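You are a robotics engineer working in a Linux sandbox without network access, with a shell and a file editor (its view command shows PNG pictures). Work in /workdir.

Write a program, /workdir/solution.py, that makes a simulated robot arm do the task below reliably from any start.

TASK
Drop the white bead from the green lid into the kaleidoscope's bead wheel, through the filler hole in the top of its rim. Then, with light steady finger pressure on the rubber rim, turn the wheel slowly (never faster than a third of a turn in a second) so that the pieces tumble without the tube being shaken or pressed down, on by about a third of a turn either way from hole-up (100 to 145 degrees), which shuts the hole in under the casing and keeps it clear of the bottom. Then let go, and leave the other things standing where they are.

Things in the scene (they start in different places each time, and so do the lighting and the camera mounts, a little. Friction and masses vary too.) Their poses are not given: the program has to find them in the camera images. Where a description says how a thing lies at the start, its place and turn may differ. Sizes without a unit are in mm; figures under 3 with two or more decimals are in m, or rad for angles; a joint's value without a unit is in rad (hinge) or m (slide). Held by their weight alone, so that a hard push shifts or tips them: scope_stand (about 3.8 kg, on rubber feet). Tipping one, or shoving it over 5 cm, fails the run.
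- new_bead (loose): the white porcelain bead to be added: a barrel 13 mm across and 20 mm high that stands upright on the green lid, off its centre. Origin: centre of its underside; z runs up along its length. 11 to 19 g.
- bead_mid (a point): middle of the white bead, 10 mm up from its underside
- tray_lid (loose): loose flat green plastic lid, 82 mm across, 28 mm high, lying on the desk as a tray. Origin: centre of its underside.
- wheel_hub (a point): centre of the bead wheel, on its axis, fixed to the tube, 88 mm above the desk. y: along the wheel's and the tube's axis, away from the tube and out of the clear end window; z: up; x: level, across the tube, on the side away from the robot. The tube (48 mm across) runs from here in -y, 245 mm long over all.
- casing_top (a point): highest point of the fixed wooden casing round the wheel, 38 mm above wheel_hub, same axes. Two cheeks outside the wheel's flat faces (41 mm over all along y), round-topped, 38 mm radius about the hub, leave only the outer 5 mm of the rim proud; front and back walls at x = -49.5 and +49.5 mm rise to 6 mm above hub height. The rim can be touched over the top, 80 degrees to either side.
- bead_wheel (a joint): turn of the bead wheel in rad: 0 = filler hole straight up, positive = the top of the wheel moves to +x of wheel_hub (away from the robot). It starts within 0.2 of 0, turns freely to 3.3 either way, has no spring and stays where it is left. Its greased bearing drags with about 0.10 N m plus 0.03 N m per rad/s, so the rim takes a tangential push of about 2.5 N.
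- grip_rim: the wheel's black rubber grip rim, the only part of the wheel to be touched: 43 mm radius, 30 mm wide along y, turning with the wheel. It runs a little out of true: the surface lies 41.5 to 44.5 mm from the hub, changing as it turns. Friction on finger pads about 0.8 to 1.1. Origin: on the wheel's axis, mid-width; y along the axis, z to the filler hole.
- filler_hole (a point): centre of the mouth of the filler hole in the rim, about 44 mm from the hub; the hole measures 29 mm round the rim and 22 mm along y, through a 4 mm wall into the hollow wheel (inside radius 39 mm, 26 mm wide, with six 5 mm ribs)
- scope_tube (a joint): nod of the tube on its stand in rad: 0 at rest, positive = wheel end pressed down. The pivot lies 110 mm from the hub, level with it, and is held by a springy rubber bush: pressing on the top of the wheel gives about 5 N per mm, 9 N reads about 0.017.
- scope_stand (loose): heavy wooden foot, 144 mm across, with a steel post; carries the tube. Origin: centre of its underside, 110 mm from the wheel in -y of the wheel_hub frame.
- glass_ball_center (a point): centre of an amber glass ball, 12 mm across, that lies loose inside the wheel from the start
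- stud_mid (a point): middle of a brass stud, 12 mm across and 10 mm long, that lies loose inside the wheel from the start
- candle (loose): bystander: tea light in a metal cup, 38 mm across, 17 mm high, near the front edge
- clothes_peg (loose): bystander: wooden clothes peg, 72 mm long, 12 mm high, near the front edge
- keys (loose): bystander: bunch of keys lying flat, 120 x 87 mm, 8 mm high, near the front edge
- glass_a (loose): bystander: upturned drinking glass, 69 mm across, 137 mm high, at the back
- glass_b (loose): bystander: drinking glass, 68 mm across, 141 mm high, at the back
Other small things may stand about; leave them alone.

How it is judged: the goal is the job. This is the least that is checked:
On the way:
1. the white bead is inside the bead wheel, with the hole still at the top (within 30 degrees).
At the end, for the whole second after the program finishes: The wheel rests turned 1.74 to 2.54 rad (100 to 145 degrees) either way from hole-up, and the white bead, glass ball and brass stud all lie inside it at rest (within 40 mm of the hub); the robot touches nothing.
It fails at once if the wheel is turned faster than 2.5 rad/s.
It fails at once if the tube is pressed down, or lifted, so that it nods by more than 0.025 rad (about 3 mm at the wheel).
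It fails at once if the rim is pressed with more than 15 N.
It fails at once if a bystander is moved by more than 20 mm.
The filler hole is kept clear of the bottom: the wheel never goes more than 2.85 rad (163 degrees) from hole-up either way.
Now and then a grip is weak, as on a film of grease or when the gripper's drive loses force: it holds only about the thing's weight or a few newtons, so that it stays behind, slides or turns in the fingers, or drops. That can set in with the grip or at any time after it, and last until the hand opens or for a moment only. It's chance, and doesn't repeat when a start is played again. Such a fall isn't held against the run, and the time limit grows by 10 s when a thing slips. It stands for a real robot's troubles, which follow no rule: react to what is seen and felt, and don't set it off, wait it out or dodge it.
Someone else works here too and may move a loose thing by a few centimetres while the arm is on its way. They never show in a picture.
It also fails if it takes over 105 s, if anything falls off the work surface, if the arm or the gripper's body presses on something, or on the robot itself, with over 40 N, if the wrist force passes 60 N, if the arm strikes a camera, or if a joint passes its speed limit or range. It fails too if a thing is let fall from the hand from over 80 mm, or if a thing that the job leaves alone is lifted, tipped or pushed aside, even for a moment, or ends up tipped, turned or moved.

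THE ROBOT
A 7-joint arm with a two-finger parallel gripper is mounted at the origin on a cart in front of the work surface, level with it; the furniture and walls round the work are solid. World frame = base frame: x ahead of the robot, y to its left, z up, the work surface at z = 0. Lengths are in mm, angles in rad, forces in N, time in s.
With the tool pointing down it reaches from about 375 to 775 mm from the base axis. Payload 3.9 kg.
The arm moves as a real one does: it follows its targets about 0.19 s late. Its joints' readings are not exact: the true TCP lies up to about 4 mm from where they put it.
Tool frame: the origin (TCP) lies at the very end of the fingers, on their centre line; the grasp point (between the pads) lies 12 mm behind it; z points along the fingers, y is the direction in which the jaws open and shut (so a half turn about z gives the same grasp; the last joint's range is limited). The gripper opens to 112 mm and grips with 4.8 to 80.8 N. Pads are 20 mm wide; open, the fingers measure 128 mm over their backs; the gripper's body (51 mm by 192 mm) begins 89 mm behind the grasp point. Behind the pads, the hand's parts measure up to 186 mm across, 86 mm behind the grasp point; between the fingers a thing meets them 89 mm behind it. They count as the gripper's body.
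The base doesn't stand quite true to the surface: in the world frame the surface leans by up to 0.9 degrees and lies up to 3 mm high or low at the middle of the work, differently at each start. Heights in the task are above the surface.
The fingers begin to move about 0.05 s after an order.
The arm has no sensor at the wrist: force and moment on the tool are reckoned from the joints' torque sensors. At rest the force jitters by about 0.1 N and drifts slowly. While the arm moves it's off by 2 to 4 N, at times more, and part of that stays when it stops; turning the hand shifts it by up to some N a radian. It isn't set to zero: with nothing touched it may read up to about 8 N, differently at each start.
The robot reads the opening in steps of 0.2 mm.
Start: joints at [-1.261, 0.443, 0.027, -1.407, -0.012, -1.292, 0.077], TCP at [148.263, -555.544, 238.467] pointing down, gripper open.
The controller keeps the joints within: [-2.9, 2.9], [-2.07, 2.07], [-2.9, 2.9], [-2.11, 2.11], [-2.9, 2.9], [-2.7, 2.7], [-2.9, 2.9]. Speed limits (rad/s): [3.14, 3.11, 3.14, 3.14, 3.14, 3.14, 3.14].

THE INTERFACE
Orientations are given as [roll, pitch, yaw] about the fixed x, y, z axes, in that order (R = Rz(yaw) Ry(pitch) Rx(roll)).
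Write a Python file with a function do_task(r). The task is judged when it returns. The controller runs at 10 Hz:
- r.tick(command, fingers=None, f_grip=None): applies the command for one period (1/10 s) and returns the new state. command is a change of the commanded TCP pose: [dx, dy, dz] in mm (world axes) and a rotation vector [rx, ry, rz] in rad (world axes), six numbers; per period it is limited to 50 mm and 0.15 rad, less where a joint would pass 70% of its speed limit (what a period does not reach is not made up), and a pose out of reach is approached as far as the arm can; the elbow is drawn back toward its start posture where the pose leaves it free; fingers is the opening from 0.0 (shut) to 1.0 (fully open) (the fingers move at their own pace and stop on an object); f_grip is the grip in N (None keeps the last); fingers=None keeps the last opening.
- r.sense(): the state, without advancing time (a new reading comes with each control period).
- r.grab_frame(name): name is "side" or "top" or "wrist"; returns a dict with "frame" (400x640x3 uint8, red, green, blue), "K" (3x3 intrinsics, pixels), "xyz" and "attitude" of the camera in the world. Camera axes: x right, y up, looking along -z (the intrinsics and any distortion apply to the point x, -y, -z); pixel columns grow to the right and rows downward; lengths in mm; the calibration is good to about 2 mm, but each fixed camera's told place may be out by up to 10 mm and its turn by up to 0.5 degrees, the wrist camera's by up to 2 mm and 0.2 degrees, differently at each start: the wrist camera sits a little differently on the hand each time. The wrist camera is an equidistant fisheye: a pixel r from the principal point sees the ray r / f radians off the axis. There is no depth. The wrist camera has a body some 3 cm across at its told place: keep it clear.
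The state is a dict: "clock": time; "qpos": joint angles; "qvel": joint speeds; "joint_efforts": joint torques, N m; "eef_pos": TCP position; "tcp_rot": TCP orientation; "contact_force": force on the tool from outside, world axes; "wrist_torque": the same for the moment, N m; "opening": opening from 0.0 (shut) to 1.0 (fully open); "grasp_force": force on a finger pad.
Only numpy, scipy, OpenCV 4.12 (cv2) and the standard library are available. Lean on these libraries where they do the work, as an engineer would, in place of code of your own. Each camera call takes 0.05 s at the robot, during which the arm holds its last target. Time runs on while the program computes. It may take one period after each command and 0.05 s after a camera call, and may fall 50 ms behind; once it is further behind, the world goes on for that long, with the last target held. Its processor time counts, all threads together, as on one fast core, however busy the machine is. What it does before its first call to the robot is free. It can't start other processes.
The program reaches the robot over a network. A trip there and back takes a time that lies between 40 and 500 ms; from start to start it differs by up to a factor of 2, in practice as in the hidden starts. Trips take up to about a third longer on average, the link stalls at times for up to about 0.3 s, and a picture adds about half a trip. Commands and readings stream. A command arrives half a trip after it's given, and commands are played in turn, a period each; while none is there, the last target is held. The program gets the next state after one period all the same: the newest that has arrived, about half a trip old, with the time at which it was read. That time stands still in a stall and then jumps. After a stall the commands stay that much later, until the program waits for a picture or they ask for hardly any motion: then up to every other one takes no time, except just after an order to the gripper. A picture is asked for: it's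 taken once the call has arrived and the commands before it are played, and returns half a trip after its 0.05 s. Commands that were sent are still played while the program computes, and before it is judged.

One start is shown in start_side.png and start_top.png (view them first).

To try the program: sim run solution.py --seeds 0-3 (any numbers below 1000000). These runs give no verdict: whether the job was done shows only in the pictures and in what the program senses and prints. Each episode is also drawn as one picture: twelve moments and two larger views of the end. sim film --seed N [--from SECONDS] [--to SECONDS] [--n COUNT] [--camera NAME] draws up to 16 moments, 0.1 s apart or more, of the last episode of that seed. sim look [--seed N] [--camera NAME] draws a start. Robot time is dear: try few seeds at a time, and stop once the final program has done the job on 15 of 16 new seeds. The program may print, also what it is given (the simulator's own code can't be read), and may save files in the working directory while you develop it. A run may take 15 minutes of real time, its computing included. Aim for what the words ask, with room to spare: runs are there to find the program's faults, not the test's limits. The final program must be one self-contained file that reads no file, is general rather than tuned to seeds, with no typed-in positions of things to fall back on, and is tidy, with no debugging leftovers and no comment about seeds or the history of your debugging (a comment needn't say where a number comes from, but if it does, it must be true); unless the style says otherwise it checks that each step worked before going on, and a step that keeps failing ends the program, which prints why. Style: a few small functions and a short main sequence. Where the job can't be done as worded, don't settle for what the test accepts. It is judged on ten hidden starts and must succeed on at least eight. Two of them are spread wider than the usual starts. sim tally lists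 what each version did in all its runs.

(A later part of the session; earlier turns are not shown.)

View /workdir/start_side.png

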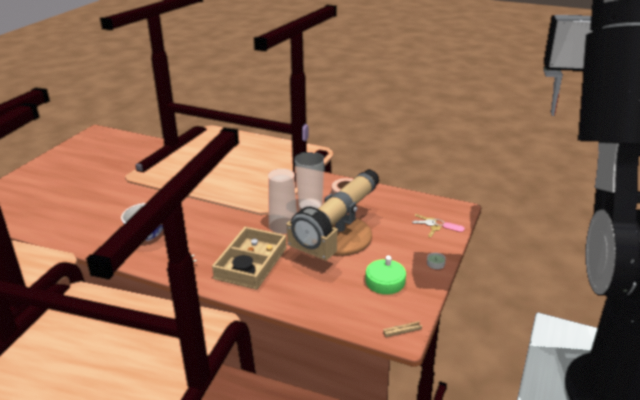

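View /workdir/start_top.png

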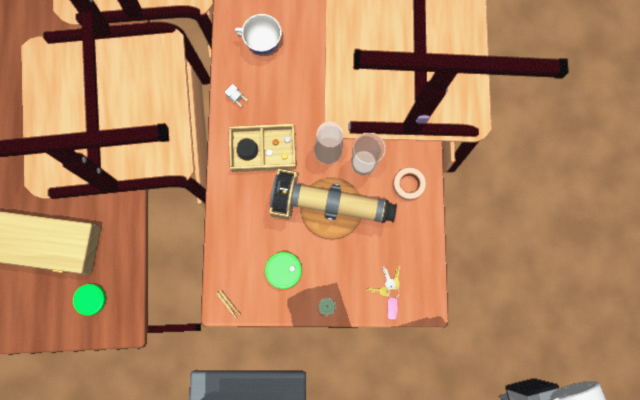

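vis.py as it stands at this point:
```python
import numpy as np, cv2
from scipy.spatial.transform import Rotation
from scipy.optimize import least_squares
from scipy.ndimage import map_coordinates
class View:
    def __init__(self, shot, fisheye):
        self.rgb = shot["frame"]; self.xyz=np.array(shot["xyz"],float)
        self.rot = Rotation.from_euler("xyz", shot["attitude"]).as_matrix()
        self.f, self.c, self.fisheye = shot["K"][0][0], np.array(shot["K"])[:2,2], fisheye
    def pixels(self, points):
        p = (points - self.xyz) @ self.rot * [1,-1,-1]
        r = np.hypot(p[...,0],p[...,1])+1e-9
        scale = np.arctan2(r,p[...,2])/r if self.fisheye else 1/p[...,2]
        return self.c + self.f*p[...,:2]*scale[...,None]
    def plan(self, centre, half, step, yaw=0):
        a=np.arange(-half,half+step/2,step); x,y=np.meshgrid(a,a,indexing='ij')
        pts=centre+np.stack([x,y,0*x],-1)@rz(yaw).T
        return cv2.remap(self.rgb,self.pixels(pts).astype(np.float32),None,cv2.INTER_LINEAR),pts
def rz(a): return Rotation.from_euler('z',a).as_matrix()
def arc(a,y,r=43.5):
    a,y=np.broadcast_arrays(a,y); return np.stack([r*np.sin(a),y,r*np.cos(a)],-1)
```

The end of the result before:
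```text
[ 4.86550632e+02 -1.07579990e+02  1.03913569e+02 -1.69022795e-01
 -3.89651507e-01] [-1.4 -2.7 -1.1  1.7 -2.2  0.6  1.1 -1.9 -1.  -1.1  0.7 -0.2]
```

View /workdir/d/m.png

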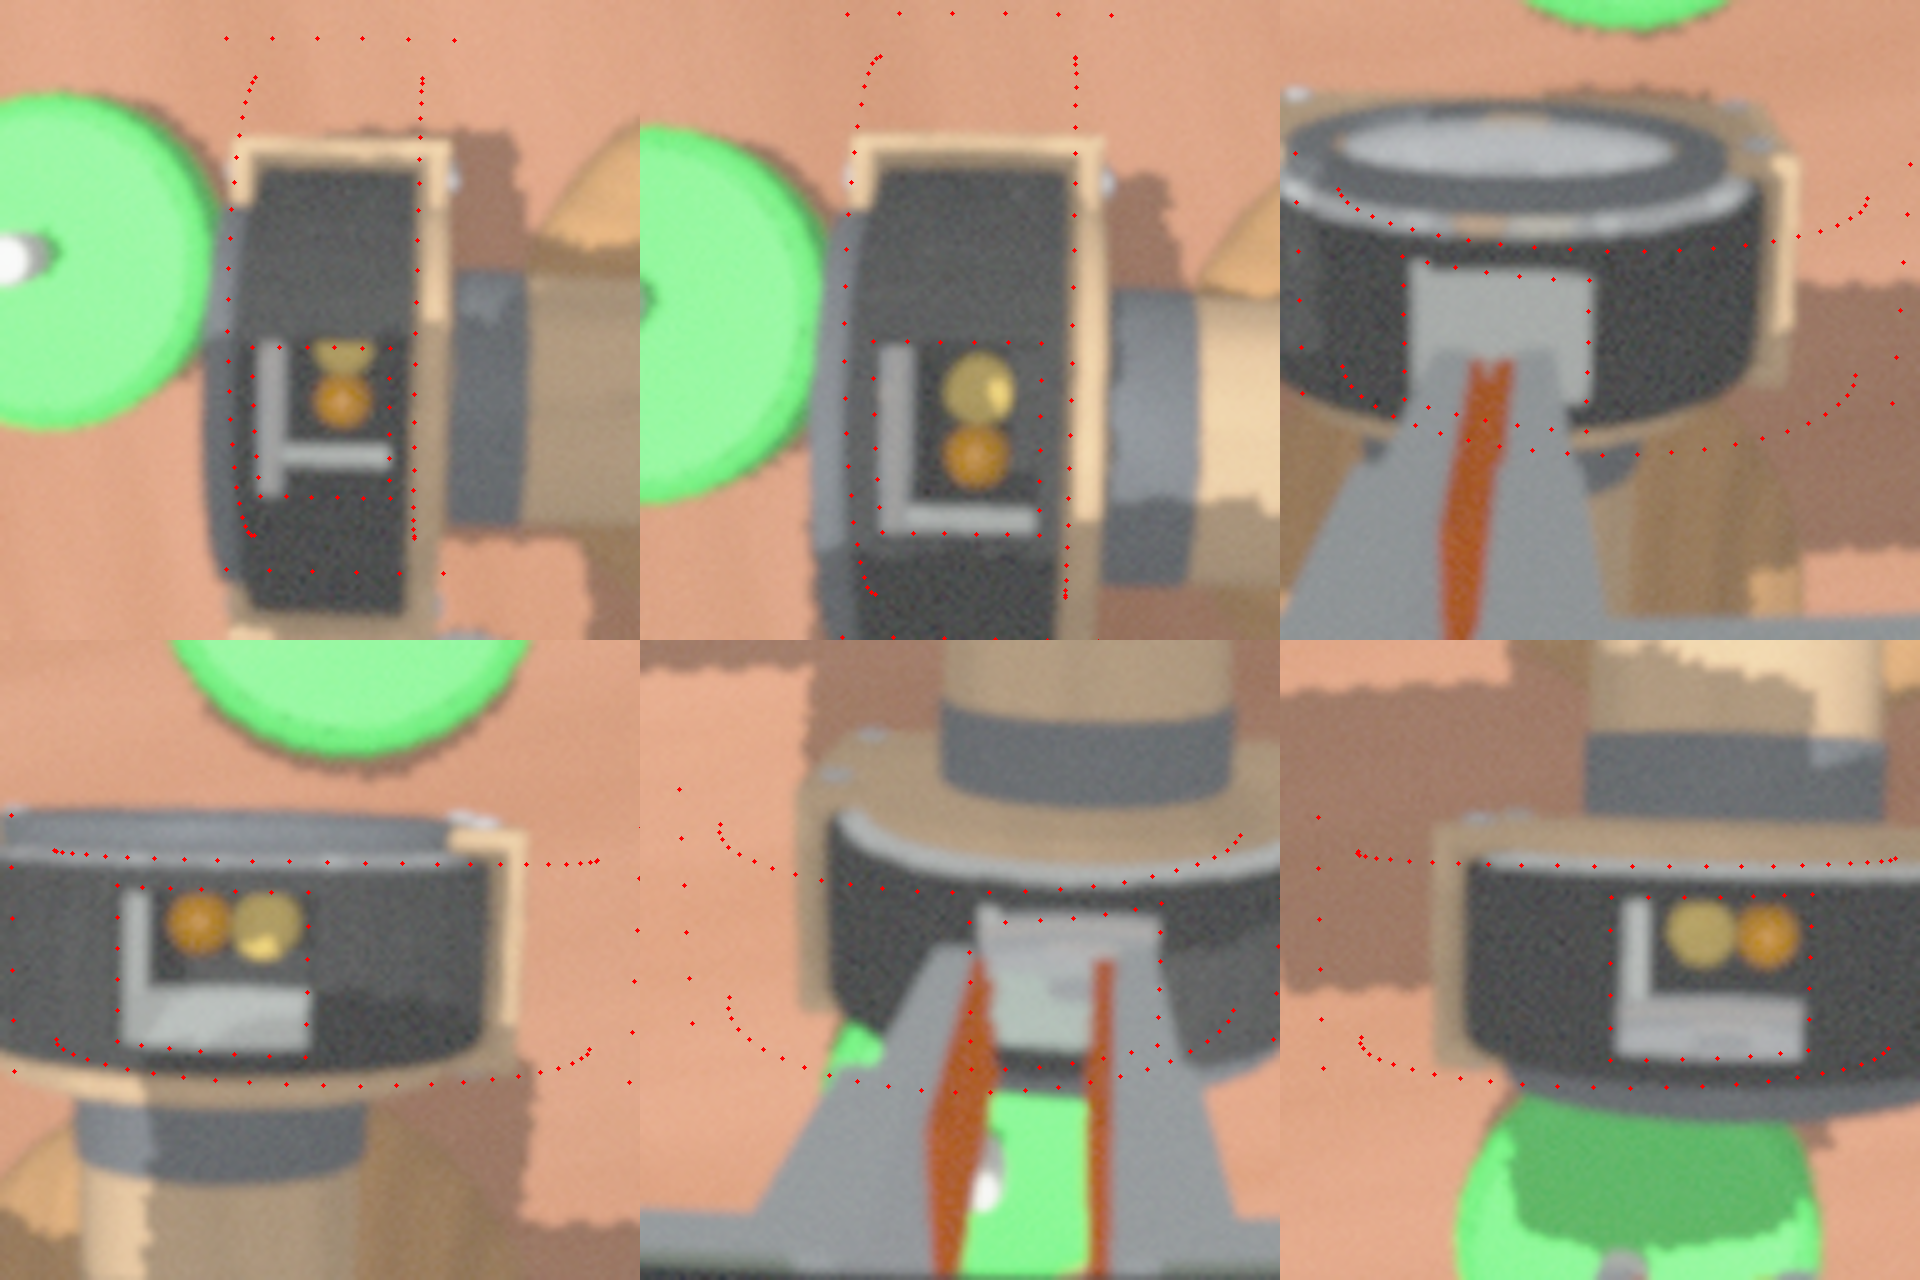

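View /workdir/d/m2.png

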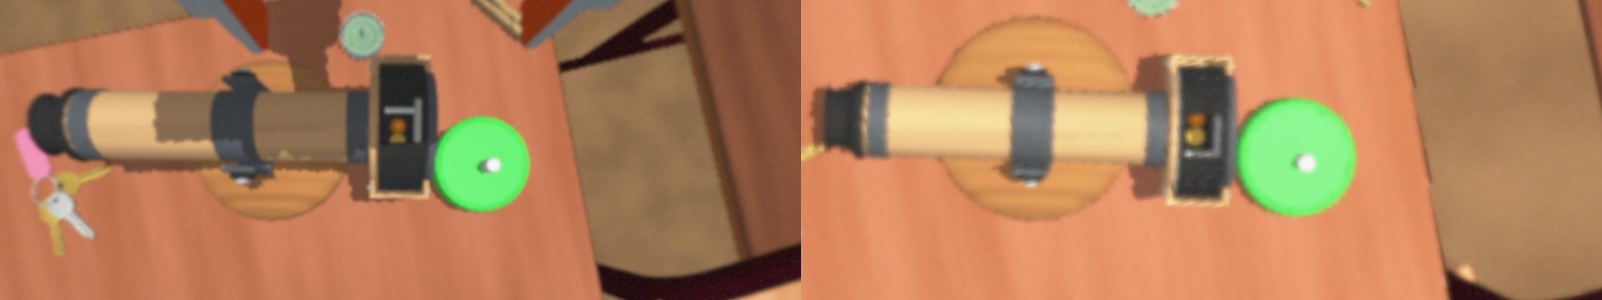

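```bash
cd /workdir; cat >> vis.py <<'E'
def scope_template(step, half):
    a=np.arange(-half,half+step/2,step); x,y=np.meshgrid(a,a,indexing='ij')
    t=np.full(x.shape,120,np.float32); m=np.zeros(x.shape,np.float32)
    return t,m
def model_edges(q, eye):
    """points, and points a little to the bright side"""
    e=(eye-q[:3])@rz(q[3])
    pts,out=[],[]
    a=np.linspace(-1.1,1.1,23)
    for s in(-1,1):
        pts.append(arc(a,15.*s,43)); out.append(arc(a,16.*s,43))
        t=np.arctan2(e[0],e[2])+s*np.arccos(43/np.hypot(e[0],e[2]))
        y=np.linspace(-11,11,12)
        pts.append(arc(t,y,43)); out.append(arc(t,y,44))
    return np.vstack(pts),np.vstack(out)
def hole_edges(th):
    h=th+np.linspace(-.27,.27,10); y=np.linspace(-8,8,10); H=.335
    return (np.vstack([arc(h,11.,44),arc(h,-11.,44),arc(th-H,y,44),arc(th+H,y,44)]),
            np.vstack([arc(h,10.,44),arc(h,-10.,44),arc(th-H+.02,y,44),arc(th+H-.02,y,44)]))
def edges(q,eye):
    a,b=model_edges(q,eye),hole_edges(q[4]); return np.vstack([a[0],b[0]]),np.vstack([a[1],b[1]])
def world(q,p): return q[:3]+p@rz(q[3]).T
def search(v,q,reach):
    p,o=edges(q,v.xyz); u=v.pixels(world(q,p)); n=v.pixels(world(q,o))-u; n/=np.linalg.norm(n,axis=1)[:,None]
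    s=np.arange(-reach-1,reach+1.01,.25); g=cv2.GaussianBlur(v.rgb.max(2).astype(np.float32),(0,0),.7)
    xy=u[:,None]+n[:,None]*s[:,None]; I=map_coordinates(g,[xy[...,1],xy[...,0]],order=1)
    d=I[:,8:]-I[:,:-8]; sc=d/(I[:,:-8]+20); k=d.argmax(1); i=np.arange(len(k))
    ok=(d[i,k]>12)&(k>0)&(k<d.shape[1]-1)
    return u+n*s[4:-4][k][:,None],n,ok
E
cat > t2.py <<'E'
from vis import *
import pickle,glob
P,L=pickle.load(open('d/p1.pkl','rb'))
V=[View(p,True) for p in P]
Rt=[Rotation.from_euler('xyz',p['st']['tcp_rot']).as_matrix() for p in P]
X0=[v.xyz.copy() for v in V]
ids=(0,1,5,8,9,10)
q=np.array([473,-108,92,-.16,-.05,0,0])
def setcam(q):
    for i in ids: V[i].xyz=X0[i]+Rt[i]@[q[5],q[6],0]
for reach in (6,5,4,3,2,2):
    setcam(q);S={i:search(V[i],q,reach) for i in ids}
    def res(q):
        setcam(q);return np.concatenate([(((V[i].pixels(world(q,edges(q,V[i].xyz)[0]))-S[i][0])*S[i][1]).sum(1))*S[i][2] for i in ids])
    s=least_squares(res,q,loss='cauchy',f_scale=reach/4);q=s.x;print(q.round(3))
F=s.fun.reshape(len(ids),-1);b=np.cumsum([0,23,12,23,12,10,10,10,10])
for f in F: print([round(float(np.median(f[b[k]:b[k+1]])),1) for k in range(8)])
out=[]
for i in ids:
    c=V[i].pixels(q[:3]+[0,0,30]).astype(int);im=V[i].rgb[c[1]-64:c[1]+64,c[0]-64:c[0]+64,::-1]
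    im=cv2.resize((255*(im/255.)**.6).astype('uint8'),None,fx=5,fy=5,interpolation=cv2.INTER_CUBIC)
    M=np.vstack([edges(q,V[i].xyz)[0],[(x,y,6) for x in(-49.5,49.5) for y in np.linspace(-20.5,20.5,6)]])
    for u in (V[i].pixels(world(q,M))-c+64+.5)*5: cv2.circle(im,tuple(u.astype(int)),2,(0,0,255),-1)
    out.append(im)
cv2.imwrite('d/m.png',np.vstack([np.hstack(out[:3]),np.hstack(out[3:])]))
E
python3 t2.py
```

View /workdir/d/m.png

```text
[ 4.71183e+02 -1.04964e+02  9.67740e+01 -1.72000e-01  3.10000e-02
  5.13000e-01 -9.90000e-02]
[ 4.71660e+02 -1.04578e+02  9.47810e+01 -1.83000e-01  2.20000e-02
  1.16200e+00 -2.06000e-01]
[ 4.71173e+02 -1.04554e+02  9.56820e+01 -1.81000e-01  4.10000e-02
  1.01800e+00 -7.50000e-02]
[ 4.70904e+02 -1.04556e+02  9.50000e+01 -1.81000e-01  5.50000e-02
  1.10600e+00  1.19000e-01]
[ 4.70646e+02 -1.04543e+02  9.39070e+01 -1.79000e-01  6.40000e-02
  1.32200e+00  3.03000e-01]
[ 4.70759e+02 -1.04560e+02  9.43650e+01 -1.81000e-01  6.20000e-02
  1.25300e+00  2.28000e-01]
[0.3, -0.3, -0.0, -1.1, -0.2, 0.0, 0.0, 0.0]
[-0.6, -0.3, -0.6, 0.0, -0.2, 0.0, -0.2, 0.0]
[0.4, 0.0, -0.1, 0.0, -0.6, 0.0, -0.2, 0.0]
[0.1, -0.1, 0.6, -0.4, -0.3, -0.0, 0.3, 0.0]
[-0.4, -0.6, 0.0, -0.1, -0.5, 0.6, 0.0, 0.0]
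[0.6, 0.0, -0.2, -1.1, -0.0, -0.2, 0.0, 0.0]
```

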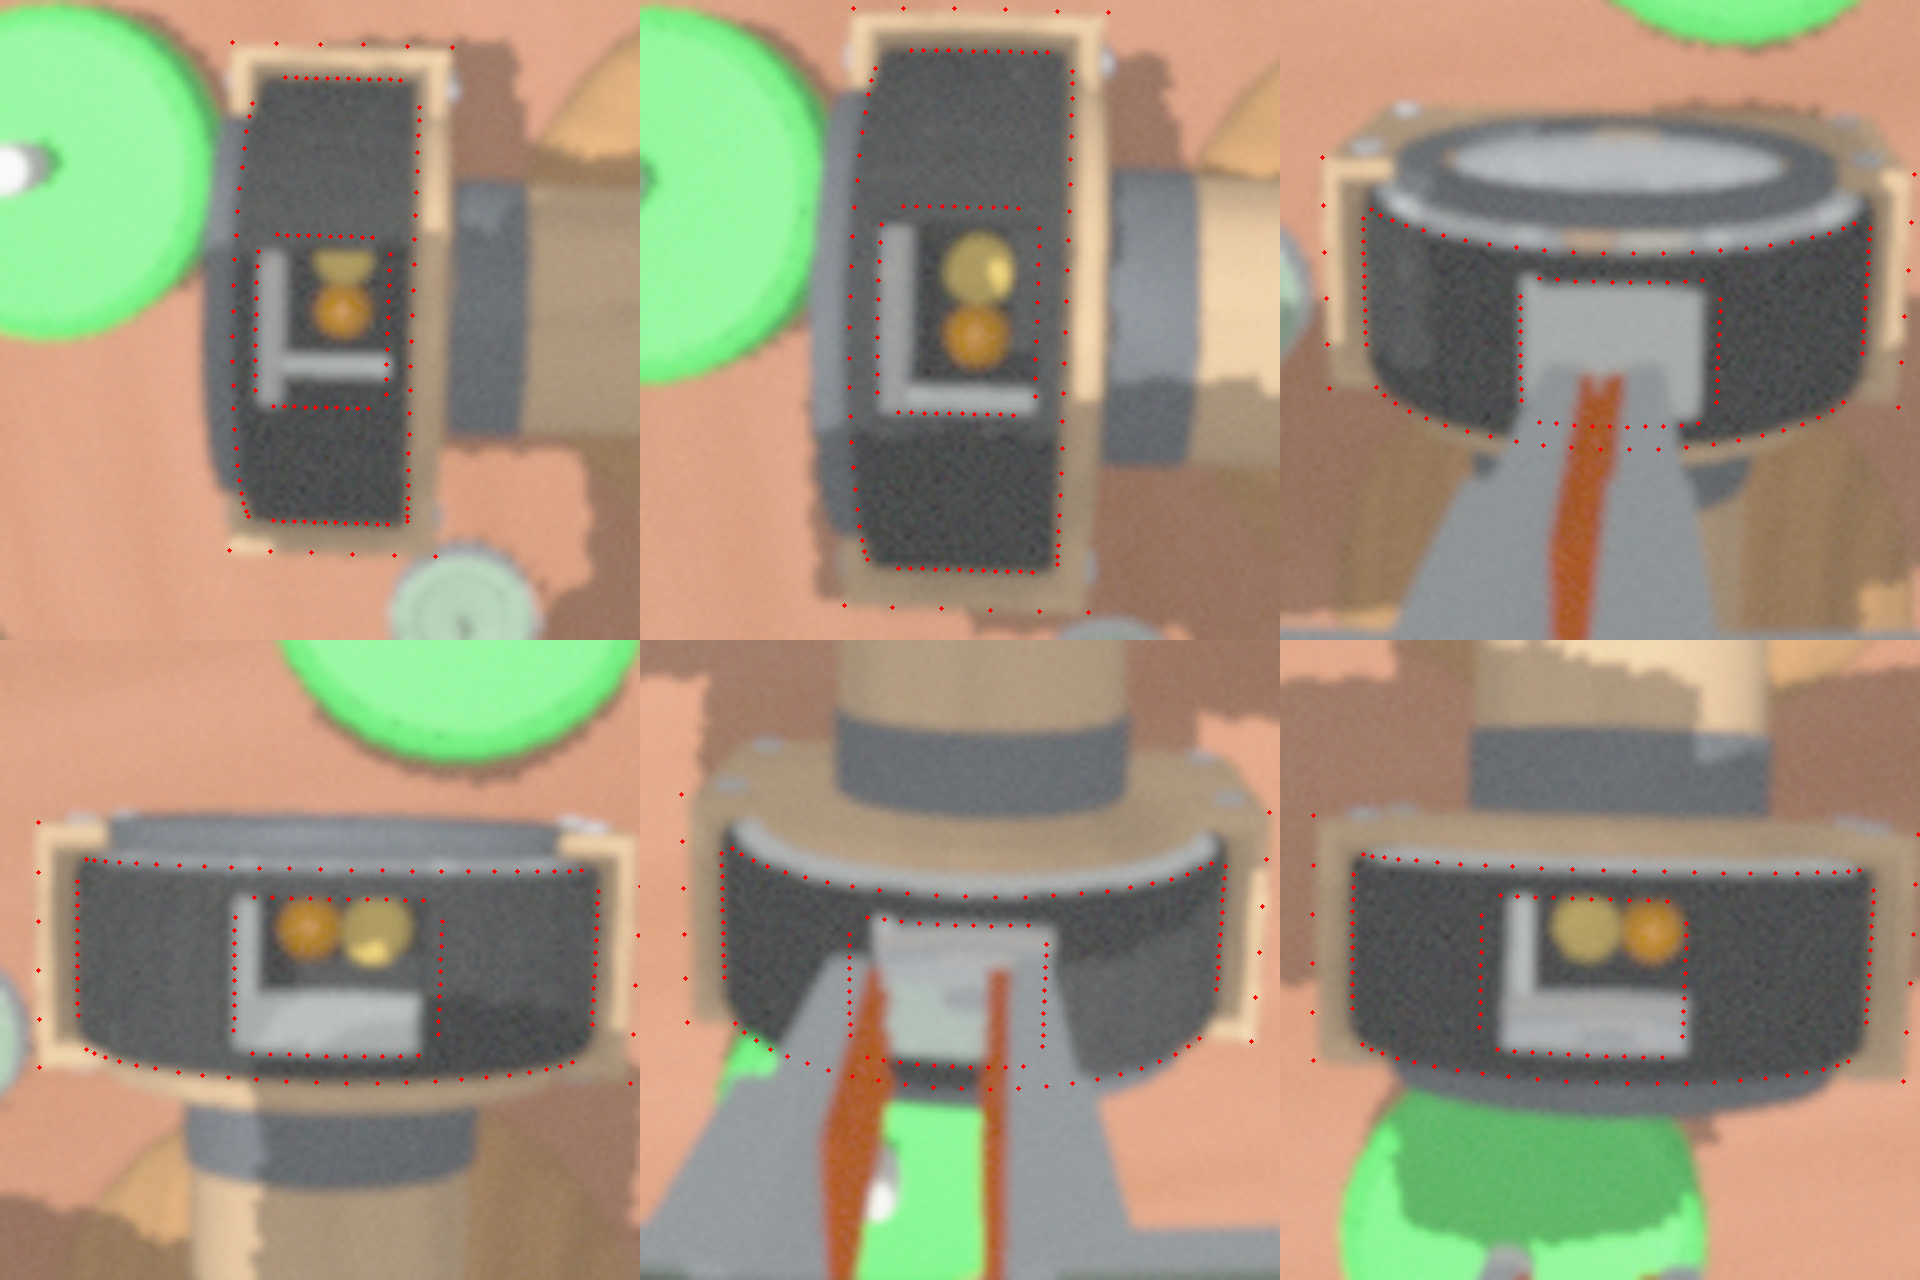

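```bash
cd /workdir; cat lib0.py > p2.py; cat >> p2.py <<'E'
def do_task(r):
    a=A(r); hub=np.array([470.0,-104.5,94.3]); yaw=-.18
    Rz=Ro.from_euler('z',yaw).as_matrix()
    def tip(t,rad):
        return hub+Rz@[rad*np.sin(t)+7*np.sign(t),0,rad*np.cos(t)]
    marks=[]
    def mk(n): marks.append((n,len(a.log)))
    try:
        a.move([400,-400,260],down(yaw-np.pi/2)); a.move(hub+Rz@[0,0,70]); a.pic(); a.move(hub+Rz@[0,100,70]); a.pic()
        a.move(tip(-.8,55)+[0,0,20],fingers=0.); a.wait(5); a.move(tip(-.8,55),v=40); a.wait(10); mk('free')
        for t in np.linspace(-.8,0,25): a.step(hub+Rz@[55*np.sin(t)-7,0,55*np.cos(t)])
        for x in np.linspace(-7,7,10): a.step(hub+Rz@[x,0,55])
        for t in np.linspace(0,.8,25): a.step(hub+Rz@[55*np.sin(t)+7,0,55*np.cos(t)])
        a.wait(10); mk('back'); a.move(tip(-.7,50)+[0,0,20]); a.move(tip(-.7,50),v=40); a.wait(10); mk('touch')
        f0=np.mean([s['contact_force'] for _,s in a.log[-3:]],0); rad=50
        n=Rz@[np.sin(-.7),0,np.cos(-.7)]
        while rad>37:
            rad-=.15; s=a.step(tip(-.7,rad))
            if (s['contact_force']-f0)@n>5: break
        print(rad); mk('hold'); a.wait(20); mk('stroke')
        for t in np.linspace(-.7,-.2,25): a.step(hub+Rz@[rad*np.sin(t)-7,0,rad*np.cos(t)])
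        mk('hold'); a.wait(10); mk('off'); a.move(tip(-.2,50),v=20); a.wait(10); a.pic('side')
        a.move(hub+Rz@[0,0,70],fingers=1.); a.wait(5); a.pic()
    finally: pickle.dump((a.pics,a.log,marks),open('d/p2.pkl','wb'))
E
sim run p2.py --seeds 0; cat > t3.py <<'E'
from vis import *
import pickle
P,L,M=pickle.load(open('d/p2.pkl','rb')); R=rz(-.18); hub=np.array([470.0,-104.5,94.3])
np.set_printoptions(precision=2,suppress=True,floatmode='fixed',linewidth=200)
m={i:n for n,i in M}
for i in range(M[0][1]-2,M[-1][1]+20):
    if i in m: print(m[i])
    if i%2 and i<M[3][1]-15: continue
    c,s=L[i]; print(i,round(s['clock'],2),(c-hub)@R,(s['eef_pos']-hub)@R,s['contact_force']@R,round(s['grasp_force'],2),s['wrist_torque']@R)
E
python3 t3.py
```

```text
seed 0: ran (37.72 s)
  peaks (forces smoothed over 0.04 s; joint_speed as a share of its limit): {'wrist_N': 12.01, 'joint_speed': 0.2}
  printed:
    0 [ 470.  -104.5  164.3] [ 468.22 -104.83  163.85] [ 2.9 -0.1 -3.5] [-0.17  0.32  0.04 -1.8  -0.02 -1.02  1.63] 5.5333
    1 [487.90295734  -6.11563072 164.3       ] [488.23  -7.25 165.03] [ 2.8  2.7 -3.5] [ 0.04  0.33  0.03 -1.78 -0.02 -1.03  1.83] 7.2333
    40.55000000000009
    2 [ 453.34011575 -101.46840871  143.30332889] [ 453.35 -102.2   144.01] [ 2.2  0.7 -1.2] [-0.07  0.34 -0.08 -1.85  0.03 -0.96  1.58] 34.3917
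    3 [ 470.  -104.5  164.3] [ 470.04 -104.9   164.94] [ 2.3 -0.1 -2.8] [-0.08  0.34 -0.07 -1.78  0.03 -1.03  1.59] 36.2583
seed 0 drawn, picture: /workdir/pics/film_4_0.png
1 run
98 10.43 [-46.45  -0.00  38.32] [-46.68  -0.40  38.78] [ 3.95 -0.51 -1.94] 0.0 [-0.06 -0.56  0.03]
free
100 10.64 [-45.16   0.00  39.61] [-46.82  -0.38  38.69] [ 3.83 -0.46 -2.04] 0.0 [-0.03 -0.57  0.05]
102 10.84 [-42.43   0.00  42.07] [-46.99  -0.40  38.60] [ 3.80 -0.16 -1.60] 0.0 [-0.00 -0.57  0.04]
104 11.02 [-39.55  -0.00  44.33] [-45.43  -0.44  39.21] [ 4.18  0.21 -2.99] 0.0 [ 0.08 -0.57  0.06]
106 11.23 [-36.53  -0.00  46.40] [-42.08  -0.12  42.50] [ 2.47  0.23 -4.28] 0.0 [ 0.09 -0.21  0.04]
108 11.44 [-33.37  -0.00  48.27] [-39.06   0.07  45.07] [ 1.96  0.67 -4.56] 0.0 [ 0.20 -0.13  0.06]
110 11.62 [-30.09   0.00  49.92] [-36.35   0.30  47.01] [ 2.10  1.62 -3.74] 0.0 [ 0.34 -0.19  0.10]
112 11.82 [-26.72   0.00  51.34] [-33.38   0.49  48.87] [ 3.60  1.66 -4.06] 0.0 [ 0.36 -0.41  0.14]
114 12.03 [-23.25   0.00  52.54] [-29.95  -0.57  50.70] [ 4.33  1.09 -4.74] 0.0 [ 0.27 -0.52  0.12]
116 12.23 [-19.72  -0.00  53.51] [-26.54  -0.85  52.08] [ 3.70  1.76 -3.91] 0.0 [ 0.35 -0.46  0.13]
118 12.42 [-16.12   0.00  54.24] [-23.27  -0.35  53.10] [ 1.77  1.85 -3.61] 0.0 [ 0.37 -0.16  0.10]
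120 12.62 [-12.49   0.00  54.73] [-19.58  -0.12  54.07] [ 3.37  2.44 -3.62] 0.0 [ 0.48 -0.41  0.16]
122 12.84 [-8.83 -0.00 54.97] [-15.68   0.01  54.83] [ 4.19  2.66 -3.11] 0.0 [ 0.50 -0.57  0.18]
124 13.01 [-7.00  0.00 55.00] [-12.65   0.09  55.24] [ 4.68  1.60 -2.55] 0.0 [ 0.33 -0.67  0.14]
126 13.22 [-3.89 -0.00 55.00] [-8.67 -0.21 55.54] [ 4.08  1.10 -2.76] 0.0 [ 0.25 -0.57  0.13]
128 13.44 [-0.78  0.00 55.00] [-6.36 -0.31 55.61] [ 1.57  1.25 -3.02] 0.0 [ 0.25 -0.15  0.09]
130 13.64 [ 2.33 -0.00 55.00] [-3.43 -0.33 55.64] [ 2.57 -0.00 -3.52] 0.0 [ 0.06 -0.28  0.03]
132 13.82 [ 5.44 -0.00 55.00] [-0.71 -0.37 55.62] [ 3.40  0.93 -3.35] 0.0 [ 0.21 -0.41  0.10]
134 14.04 [ 7.00 -0.00 55.00] [ 2.76 -0.34 55.62] [ 2.02  2.25 -2.86] 0.0 [ 0.41 -0.21  0.12]
136 14.22 [10.66  0.00 54.88] [ 5.59 -0.36 55.61] [ 1.80  2.17 -2.54] 0.0 [ 0.40 -0.18  0.13]
138 14.43 [14.31  0.00 54.51] [ 7.72 -0.40 55.65] [ 2.36  0.90 -2.99] 0.0 [ 0.22 -0.27  0.09]
140 14.62 [17.93  0.00 53.90] [10.92 -0.36 55.50] [ 2.46  0.43 -3.48] 0.0 [ 0.13 -0.26  0.06]
142 14.84 [21.49 -0.00 53.06] [14.82 -0.36 55.03] [ 2.85  1.08 -3.53] 0.0 [ 0.25 -0.34  0.09]
144 15.03 [25.00 -0.00 51.97] [18.12 -0.35 54.46] [ 2.98  1.52 -3.43] 0.0 [ 0.33 -0.35  0.11]
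146 15.24 [28.42 -0.00 50.66] [21.98 -0.36 53.54] [ 2.71  0.69 -2.38] 0.0 [ 0.14 -0.33  0.06]
148 15.44 [31.75 -0.00 49.12] [25.48 -0.37 52.45] [ 2.47  0.23 -3.53] 0.0 [ 0.10 -0.26  0.05]
150 15.63 [34.96 -0.00 47.36] [28.75 -0.35 51.16] [ 3.94  0.67 -3.66] 0.0 [ 0.17 -0.49  0.08]
152 15.83 [38.06  0.00 45.39] [31.93 -0.37 49.60] [ 3.13  1.38 -3.67] 0.0 [ 0.28 -0.36  0.11]
154 16.04 [41.01  0.00 43.22] [34.96 -0.38 47.75] [ 3.17  2.18 -3.36] 0.0 [ 0.44 -0.39  0.15]
156 16.24 [43.81 -0.00 40.86] [37.50 -0.37 45.75] [ 2.75  2.26 -2.58] 0.0 [ 0.44 -0.36  0.14]
158 16.4 [46.45 -0.00 38.32] [39.87 -0.38 44.05] [ 1.75  1.39 -3.11] 0.0 [ 0.30 -0.17  0.09]
160 16.64 [46.45 -0.00 38.32] [43.85 -0.34 41.23] [ 2.59  2.89 -3.66] 0.0 [ 0.55 -0.27  0.17]
162 16.84 [46.45 -0.00 38.32] [45.92 -0.36 39.36] [ 3.23  2.41 -4.18] 0.0 [ 0.46 -0.35  0.15]
164 17.04 [46.45 -0.00 38.32] [46.42 -0.38 38.99] [ 3.33  1.62 -3.72] 0.0 [ 0.35 -0.42  0.14]
166 17.23 [46.45 -0.00 38.32] [46.55 -0.36 39.00] [ 3.39  1.62 -3.61] 0.0 [ 0.35 -0.42  0.13]
168 17.44 [46.45 -0.00 38.32] [46.62 -0.33 38.96] [ 3.45  1.39 -3.84] 0.0 [ 0.30 -0.42  0.11]
back
170 17.64 [29.47 -0.00 42.27] [46.64 -0.38 38.94] [ 3.37  1.17 -4.19] 0.0 [ 0.28 -0.37  0.12]
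172 17.82 [-5.49 -0.00 50.40] [46.92 -0.36 38.95] [ 2.98  1.64 -3.87] 0.0 [ 0.34 -0.30  0.12]
174 18.04 [-34.47  -0.00  57.14] [29.23 -1.17 40.11] [ 6.36  2.52 -2.30] 0.0 [ 0.46 -0.98  0.20]
176 18.21 [-39.21  -0.00  57.38] [ 3.62 -2.54 47.99] [ 1.77  0.85 -4.20] 0.0 [ 0.22 -0.14  0.08]
178 18.38 [-39.21  -0.00  51.91] [-21.54  -2.46  54.64] [ 2.86  0.80 -2.43] 0.0 [ 0.18 -0.42  0.09]
180 18.62 [-39.21  -0.00  44.57] [-36.92  -1.11  57.55] [ 3.25  1.85 -2.95] 0.0 [ 0.37 -0.44  0.13]
182 18.84 [-39.21  -0.00  39.10] [-38.05  -0.42  54.38] [ 3.03  1.54 -3.42] 0.0 [ 0.31 -0.37  0.11]
184 19.02 [-39.21  -0.00  38.24] [-38.25  -0.31  48.77] [ 4.14  0.26 -3.29] 0.0 [ 0.11 -0.54  0.07]
186 19.22 [-39.21  -0.00  38.24] [-38.98  -0.33  41.52] [ 3.79  2.85 -3.07] 0.0 [ 0.52 -0.52  0.18]
188 19.44 [-39.21  -0.00  38.24] [-39.08  -0.35  39.18] [ 3.05  1.75 -4.15] 0.0 [ 0.35 -0.33  0.13]
190 19.63 [-39.21  -0.00  38.24] [-39.07  -0.36  38.98] [ 3.44  2.33 -3.66] 0.0 [ 0.44 -0.41  0.14]
192 19.82 [-39.21  -0.00  38.24] [-39.18  -0.38  38.86] [ 3.29  2.09 -3.57] 0.0 [ 0.40 -0.41  0.15]
touch
194 20.04 [-39.11   0.00  38.13] [-39.27  -0.39  38.78] [ 3.25  2.38 -3.21] 0.0 [ 0.46 -0.41  0.15]
196 20.23 [-38.92  -0.00  37.90] [-39.39  -0.38  38.73] [ 3.39  2.33 -3.43] 0.0 [ 0.46 -0.41  0.16]
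198 20.41 [-38.73   0.00  37.67] [-39.48  -0.40  38.57] [ 3.36  2.16 -3.33] 0.0 [ 0.40 -0.44  0.15]
200 20.62 [-38.53   0.00  37.44] [-39.61  -0.40  38.23] [ 3.95  2.29 -3.79] 0.0 [ 0.44 -0.54  0.16]
202 20.84 [-38.34  -0.00  37.21] [-39.43  -0.41  37.88] [ 4.25  2.02 -3.37] 0.0 [ 0.41 -0.55  0.15]
204 21.02 [-38.15   0.00  36.98] [-39.45  -0.43  37.59] [ 3.90  2.36 -3.41] 0.0 [ 0.45 -0.52  0.16]
206 21.24 [-37.95  -0.00  36.75] [-39.47  -0.40  37.22] [ 3.77  2.09 -2.98] 0.0 [ 0.42 -0.51  0.16]
208 21.44 [-37.76   0.00  36.52] [-38.53  -0.38  37.45] [ 3.30  2.95 -2.80] 0.0 [ 0.56 -0.43  0.18]
210 21.64 [-37.57   0.00  36.29] [-37.94  -0.36  37.32] [ 3.51  2.99 -3.79] 0.0 [ 0.56 -0.42  0.18]
212 21.84 [-37.37  -0.00  36.06] [-37.69  -0.36  37.15] [ 3.64  3.29 -3.52] 0.0 [ 0.62 -0.45  0.21]
214 22.02 [-37.18   0.00  35.83] [-37.50  -0.39  36.94] [ 3.51  3.12 -3.35] 0.0 [ 0.59 -0.43  0.19]
216 22.15 [-36.99  -0.00  35.60] [-37.39  -0.35  36.79] [ 3.35  3.16 -3.40] 0.0 [ 0.59 -0.44  0.19]
218 22.42 [-36.80   0.00  35.37] [-37.11  -0.33  36.51] [ 3.42  3.38 -3.37] 0.0 [ 0.64 -0.41  0.22]
220 22.64 [-36.60  -0.00  35.14] [-36.90  -0.35  36.22] [ 3.44  3.04 -3.55] 0.0 [ 0.58 -0.42  0.19]
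222 22.83 [-36.41  -0.00  34.92] [-36.65  -0.35  36.00] [ 3.65  3.43 -3.50] 0.0 [ 0.64 -0.44  0.21]
224 23.04 [-36.22   0.00  34.69] [-36.49  -0.36  35.75] [ 3.76  2.81 -3.27] 0.0 [ 0.51 -0.48  0.18]
226 23.23 [-36.02  -0.00  34.46] [-36.29  -0.38  35.52] [ 3.42  2.85 -3.15] 0.0 [ 0.54 -0.44  0.19]
228 23.42 [-35.83  -0.00  34.23] [-36.13  -0.35  35.30] [ 3.38  2.87 -3.42] 0.0 [ 0.54 -0.43  0.18]
230 23.63 [-35.64   0.00  34.00] [-35.94  -0.38  35.04] [ 3.46  2.35 -3.39] 0.0 [ 0.46 -0.43  0.16]
232 23.81 [-35.44  -0.00  33.77] [-35.75  -0.34  34.87] [ 3.33  2.25 -3.29] 0.0 [ 0.44 -0.43  0.15]
234 24.03 [-35.25  -0.00  33.54] [-35.52  -0.33  34.59] [ 3.58  2.15 -3.90] 0.0 [ 0.45 -0.43  0.15]
236 24.06 [-35.06   0.00  33.31] [-35.50  -0.38  34.60] [ 3.53  2.13 -4.14] 0.0 [ 0.43 -0.42  0.15]
238 24.43 [-34.86   0.00  33.08] [-35.19  -0.34  34.20] [ 4.17  1.62 -3.52] 0.0 [ 0.34 -0.52  0.14]
240 24.64 [-34.67   0.00  32.85] [-35.01  -0.34  33.97] [ 3.59  2.07 -3.35] 0.0 [ 0.40 -0.46  0.15]
242 24.82 [-34.48   0.00  32.62] [-34.80  -0.35  33.78] [ 3.22  2.27 -3.45] 0.0 [ 0.44 -0.39  0.15]
243 24.94 [-34.38   0.00  32.51] [-34.71  -0.34  33.61] [ 3.11  2.20 -3.40] 0.0 [ 0.42 -0.37  0.14]
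244 25.03 [-34.28  -0.00  32.39] [-34.63  -0.33  33.51] [ 3.29  2.04 -3.49] 0.0 [ 0.39 -0.40  0.13]
245 25.11 [-34.19   0.00  32.28] [-34.53  -0.31  33.44] [ 3.25  2.05 -3.69] 0.0 [ 0.41 -0.40  0.15]
246 25.23 [-34.09   0.00  32.16] [-34.41  -0.30  33.28] [ 3.14  1.89 -3.79] 0.0 [ 0.40 -0.34  0.13]
247 25.32 [-33.99  -0.00  32.05] [-34.33  -0.29  33.18] [ 2.91  2.25 -3.60] 0.0 [ 0.43 -0.33  0.14]
248 25.41 [-33.90  -0.00  31.93] [-34.25  -0.29  33.09] [ 3.36  2.16 -3.61] 0.02 [ 0.41 -0.41  0.13]
249 25.53 [-33.80   0.00  31.82] [-34.17  -0.25  32.93] [ 2.85  1.98 -2.92] 0.17 [ 0.39 -0.34  0.14]
250 25.63 [-33.70   0.00  31.70] [-34.10  -0.24  32.84] [ 2.85  1.88 -2.64] 0.35 [ 0.39 -0.32  0.13]
251 25.74 [-33.61  -0.00  31.59] [-34.07  -0.25  32.71] [ 2.66  2.16 -1.96] 0.59 [ 0.42 -0.27  0.13]
252 25.78 [-33.51   0.00  31.47] [-34.06  -0.24  32.67] [ 2.45  2.15 -1.59] 0.69 [ 0.40 -0.24  0.13]
253 25.78 [-33.41   0.00  31.36] [-34.06  -0.24  32.67] [ 2.45  2.15 -1.59] 0.69 [ 0.40 -0.24  0.13]
254 26.04 [-33.32  -0.00  31.24] [-33.96  -0.18  32.36] [1.47 2.46 0.18] 1.41 [ 0.49 -0.07  0.15]
255 26.14 [-33.22  -0.00  31.13] [-33.92  -0.18  32.28] [1.16 2.37 0.30] 1.7 [0.49 0.02 0.13]
256 26.24 [-33.12   0.00  31.01] [-33.90  -0.15  32.13] [0.32 2.48 0.87] 2.08 [0.52 0.19 0.12]
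hold
257 26.33 [-33.12   0.00  31.01] [-33.87  -0.14  31.99] [-0.21  2.68  1.23] 2.44 [0.57 0.34 0.13]
258 26.43 [-33.12   0.00  31.01] [-33.82  -0.11  31.88] [-1.02  2.62  1.86] 2.85 [0.57 0.50 0.10]
259 26.54 [-33.12   0.00  31.01] [-33.76  -0.08  31.74] [-1.73  3.00  2.53] 3.27 [0.64 0.67 0.10]
260 26.64 [-33.12   0.00  31.01] [-33.75  -0.10  31.66] [-1.99  2.81  2.61] 3.45 [0.64 0.74 0.09]
261 26.73 [-33.12   0.00  31.01] [-33.73  -0.06  31.64] [-2.10  2.88  2.80] 3.5 [0.64 0.76 0.09]
262 26.84 [-33.12   0.00  31.01] [-33.75  -0.08  31.61] [-2.14  2.75  2.83] 3.52 [0.62 0.75 0.09]
263 26.92 [-33.12   0.00  31.01] [-33.74  -0.09  31.62] [-2.15  2.71  2.76] 3.53 [0.62 0.75 0.08]
264 26.92 [-33.12   0.00  31.01] [-33.74  -0.09  31.62] [-2.15  2.71  2.76] 3.53 [0.62 0.75 0.08]
265 27.14 [-33.12   0.00  31.01] [-33.76  -0.06  31.60] [-2.18  2.66  2.69] 3.54 [0.63 0.75 0.08]
266 27.23 [-33.12   0.00  31.01] [-33.77  -0.07  31.59] [-2.23  2.80  2.70] 3.54 [0.63 0.76 0.10]
267 27.31 [-33.12   0.00  31.01] [-33.74  -0.06  31.61] [-2.17  2.68  2.73] 3.54 [0.62 0.76 0.09]
268 27.43 [-33.12   0.00  31.01] [-33.75  -0.07  31.60] [-2.06  2.80  2.82] 3.55 [0.62 0.75 0.09]
269 27.52 [-33.12   0.00  31.01] [-33.75  -0.07  31.61] [-2.14  2.77  2.78] 3.55 [0.63 0.76 0.09]
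270 27.63 [-33.12   0.00  31.01] [-33.75  -0.06  31.60] [-2.15  2.84  2.77] 3.55 [0.62 0.76 0.10]
271 27.74 [-33.12   0.00  31.01] [-33.73  -0.09  31.60] [-2.18  2.68  2.72] 3.56 [0.62 0.76 0.09]
272 27.81 [-33.12   0.00  31.01] [-33.73  -0.07  31.61] [-2.12  2.75  2.84] 3.56 [0.61 0.77 0.09]
273 27.92 [-33.12   0.00  31.01] [-33.74  -0.05  31.60] [-2.23  2.70  2.86] 3.56 [0.62 0.77 0.10]
274 28.02 [-33.12   0.00  31.01] [-33.73  -0.05  31.60] [-2.32  2.75  2.66] 3.56 [0.61 0.78 0.09]
275 28.11 [-33.12   0.00  31.01] [-33.74  -0.06  31.60] [-2.27  2.68  2.73] 3.57 [0.61 0.78 0.08]
276 28.24 [-33.12   0.00  31.01] [-33.74  -0.07  31.60] [-2.29  2.66  2.84] 3.57 [0.61 0.79 0.08]
stroke
277 28.34 [-33.12   0.00  31.01] [-33.71  -0.07  31.62] [-2.31  2.75  2.89] 3.57 [0.61 0.78 0.09]
278 28.42 [-32.47   0.00  31.55] [-33.72  -0.06  31.60] [-2.39  2.77  2.95] 3.57 [0.60 0.79 0.08]
279 28.42 [-31.81  -0.00  32.08] [-33.72  -0.06  31.60] [-2.39  2.77  2.95] 3.57 [0.60 0.79 0.08]
280 28.42 [-31.13  -0.00  32.59] [-33.72  -0.06  31.60] [-2.39  2.77  2.95] 3.57 [0.60 0.79 0.08]
281 28.74 [-30.45  -0.00  33.08] [-33.54  -0.07  31.64] [-4.54  3.25  2.96] 4.47 [0.72 1.29 0.12]
282 28.83 [-29.76  -0.00  33.56] [-33.30  -0.02  31.71] [-5.08  3.78  3.07] 4.68 [0.81 1.44 0.12]
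283 28.94 [-29.05  -0.00  34.03] [-32.70  -0.02  31.99] [-5.27  3.51  4.73] 5.06 [0.76 1.46 0.11]
284 29.02 [-28.34  -0.00  34.48] [-31.88   0.04  32.35] [-5.83  4.04  5.24] 5.48 [0.86 1.57 0.13]
285 29.14 [-27.62   0.00  34.92] [-30.82   0.10  33.01] [-5.24  2.44  5.15] 5.33 [0.57 1.48 0.07]
286 29.23 [-26.88   0.00  35.34] [-30.14   0.12  33.46] [-5.32  1.97  4.51] 5.21 [0.48 1.45 0.08]
287 29.34 [-26.14  -0.00  35.75] [-29.18   0.17  34.06] [-4.51  1.61  4.61] 5.02 [0.35 1.30 0.09]
288 29.43 [-25.39  -0.00  36.14] [-28.39   0.18  34.52] [-3.88  0.95  3.85] 4.86 [0.23 1.20 0.09]
289 29.54 [-24.64  -0.00  36.51] [-27.45   0.24  35.05] [-4.28  0.55  3.46] 4.67 [0.09 1.25 0.08]
290 29.62 [-23.87  -0.00  36.87] [-26.81   0.27  35.41] [-3.78 -0.10  2.73] 4.52 [-0.03  1.16  0.08]
291 29.74 [-23.10  -0.00  37.22] [-25.73   0.30  36.00] [-2.38 -0.31  2.35] 4.3 [-0.13  0.93  0.10]
292 29.83 [-22.32  -0.00  37.54] [-24.97   0.33  36.35] [-2.66 -0.48  2.26] 4.13 [-0.18  0.92  0.12]
293 29.94 [-21.54  -0.00  37.85] [-24.02   0.38  36.82] [-2.72 -1.29  2.11] 3.94 [-0.37  0.92  0.10]
294 30.01 [-20.75  -0.00  38.15] [-23.46   0.41  37.08] [-2.15 -1.49  2.15] 3.83 [-0.42  0.81  0.12]
295 30.12 [-19.95  -0.00  38.43] [-22.57   0.42  37.48] [-1.76 -2.53  1.92] 3.63 [-0.64  0.72  0.08]
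296 30.15 [-19.14   0.00  38.69] [-22.29   0.43  37.61] [-1.44 -2.52  2.20] 3.57 [-0.64  0.63  0.11]
297 30.33 [-18.34  -0.00  38.93] [-20.80   0.26  38.29] [-0.81 -0.37  2.28] 3.62 [-0.15  0.50  0.12]
298 30.44 [-17.52   0.00  39.16] [-19.87   0.14  38.69] [0.04 0.64 2.11] 3.57 [0.08 0.38 0.14]
299 30.54 [-16.70  -0.00  39.37] [-19.02   0.07  39.01] [0.06 1.27 2.17] 3.53 [0.23 0.36 0.14]
300 30.63 [-15.88  -0.00  39.57] [-18.23  -0.02  39.33] [0.13 1.95 2.24] 3.47 [0.41 0.32 0.15]
301 30.73 [-15.06   0.00  39.74] [-17.39  -0.15  39.63] [-0.07  3.02  2.80] 3.38 [0.61 0.31 0.17]
hold
302 30.83 [-15.06   0.00  39.74] [-16.54  -0.21  39.91] [0.45 3.70 3.59] 3.3 [0.76 0.19 0.17]
303 30.94 [-15.06   0.00  39.74] [-15.83  -0.08  40.09] [0.01 0.73 2.73] 2.84 [0.13 0.23 0.12]
304 31.04 [-15.06   0.00  39.74] [-15.70   0.03  40.11] [ 0.50 -0.71  2.00] 2.64 [-0.20  0.18  0.10]
305 31.14 [-15.06   0.00  39.74] [-15.30  -0.01  40.19] [0.54 0.23 2.99] 2.8 [0.00 0.15 0.11]
306 31.23 [-15.06   0.00  39.74] [-14.86  -0.02  40.28] [0.98 0.55 2.11] 2.79 [0.04 0.13 0.11]
307 31.34 [-15.06   0.00  39.74] [-14.74  -0.08  40.34] [1.06 0.84 2.17] 2.79 [0.16 0.07 0.12]
308 31.44 [-15.06   0.00  39.74] [-14.74  -0.12  40.39] [1.31 1.23 2.08] 2.76 [0.23 0.05 0.12]
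309 31.53 [-15.06   0.00  39.74] [-14.76  -0.12  40.39] [1.30 1.45 2.10] 2.75 [0.29 0.06 0.13]
310 31.63 [-15.06   0.00  39.74] [-14.78  -0.14  40.39] [1.34 1.52 2.21] 2.73 [0.32 0.03 0.13]
311 31.73 [-15.06   0.00  39.74] [-14.77  -0.17  40.39] [1.44 1.63 2.16] 2.72 [0.36 0.01 0.13]
off
312 31.82 [-15.14   0.00  40.14] [-14.79  -0.20  40.39] [1.56 1.83 2.43] 2.72 [ 0.37 -0.01  0.13]
313 31.82 [-15.35   0.00  41.19] [-14.79  -0.20  40.39] [1.56 1.83 2.43] 2.72 [ 0.37 -0.01  0.13]
314 32.03 [-15.65   0.00  42.67] [-14.80  -0.17  40.38] [1.81 2.17 2.52] 2.72 [ 0.46 -0.08  0.14]
315 32.14 [-15.99   0.00  44.37] [-14.80  -0.19  40.40] [2.23 2.17 2.55] 2.63 [ 0.47 -0.17  0.13]
316 32.23 [-16.34   0.00  46.07] [-14.89  -0.24  40.41] [3.04 2.42 2.20] 2.41 [ 0.49 -0.39  0.14]
317 32.33 [-16.64   0.00  47.56] [-14.95  -0.30  40.72] [3.60 2.20 1.25] 1.69 [ 0.44 -0.51  0.14]
318 32.44 [-16.85   0.00  48.61] [-15.13  -0.39  41.06] [ 5.29  2.08 -0.64] 0.79 [ 0.41 -0.85  0.15]
319 32.53 [-16.93   0.00  49.00] [-16.35  -0.46  41.51] [ 4.05  1.03 -3.45] 0.0 [ 0.22 -0.55  0.11]
320 32.64 [-16.93   0.00  49.00] [-17.13  -0.42  43.66] [ 3.96 -0.31 -2.29] 0.0 [-0.01 -0.59  0.05]
321 32.74 [-16.93   0.00  49.00] [-16.78  -0.33  46.27] [ 3.52  1.75 -1.68] 0.0 [ 0.30 -0.53  0.12]
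322 32.84 [-16.93   0.00  49.00] [-16.72  -0.53  48.10] [ 1.99  0.92 -1.47] 0.0 [ 0.18 -0.26  0.06]
323 32.92 [-16.93   0.00  49.00] [-16.75  -0.50  48.92] [ 1.51  0.57 -1.53] 0.0 [ 0.13 -0.19  0.05]
324 33.03 [-16.93   0.00  49.00] [-16.80  -0.51  49.36] [ 1.59  0.83 -1.31] 0.0 [ 0.19 -0.21  0.06]
325 33.13 [-16.93   0.00  49.00] [-16.84  -0.47  49.49] [ 1.74  1.10 -1.34] 0.0 [ 0.21 -0.22  0.07]
326 33.24 [-16.93   0.00  49.00] [-16.84  -0.49  49.54] [ 1.85  0.94 -1.31] 0.0 [ 0.18 -0.24  0.07]
327 33.31 [-16.93   0.00  49.00] [-16.82  -0.49  49.56] [ 1.89  1.08 -1.28] 0.0 [ 0.20 -0.26  0.08]
328 33.43 [-16.93   0.00  49.00] [-16.86  -0.49  49.57] [ 2.05  1.01 -1.11] 0.0 [ 0.20 -0.28  0.08]
329 33.52 [-16.93   0.00  49.00] [-16.85  -0.50  49.59] [ 1.88  1.12 -1.40] 0.0 [ 0.22 -0.26  0.07]
330 33.64 [-16.93   0.00  49.00] [-16.84  -0.51  49.63] [ 1.89  1.16 -1.42] 0.0 [ 0.22 -0.24  0.08]
331 33.74 [-16.93   0.00  49.00] [-16.83  -0.50  49.64] [ 1.78  1.08 -1.55] 0.0 [ 0.23 -0.25  0.08]
```

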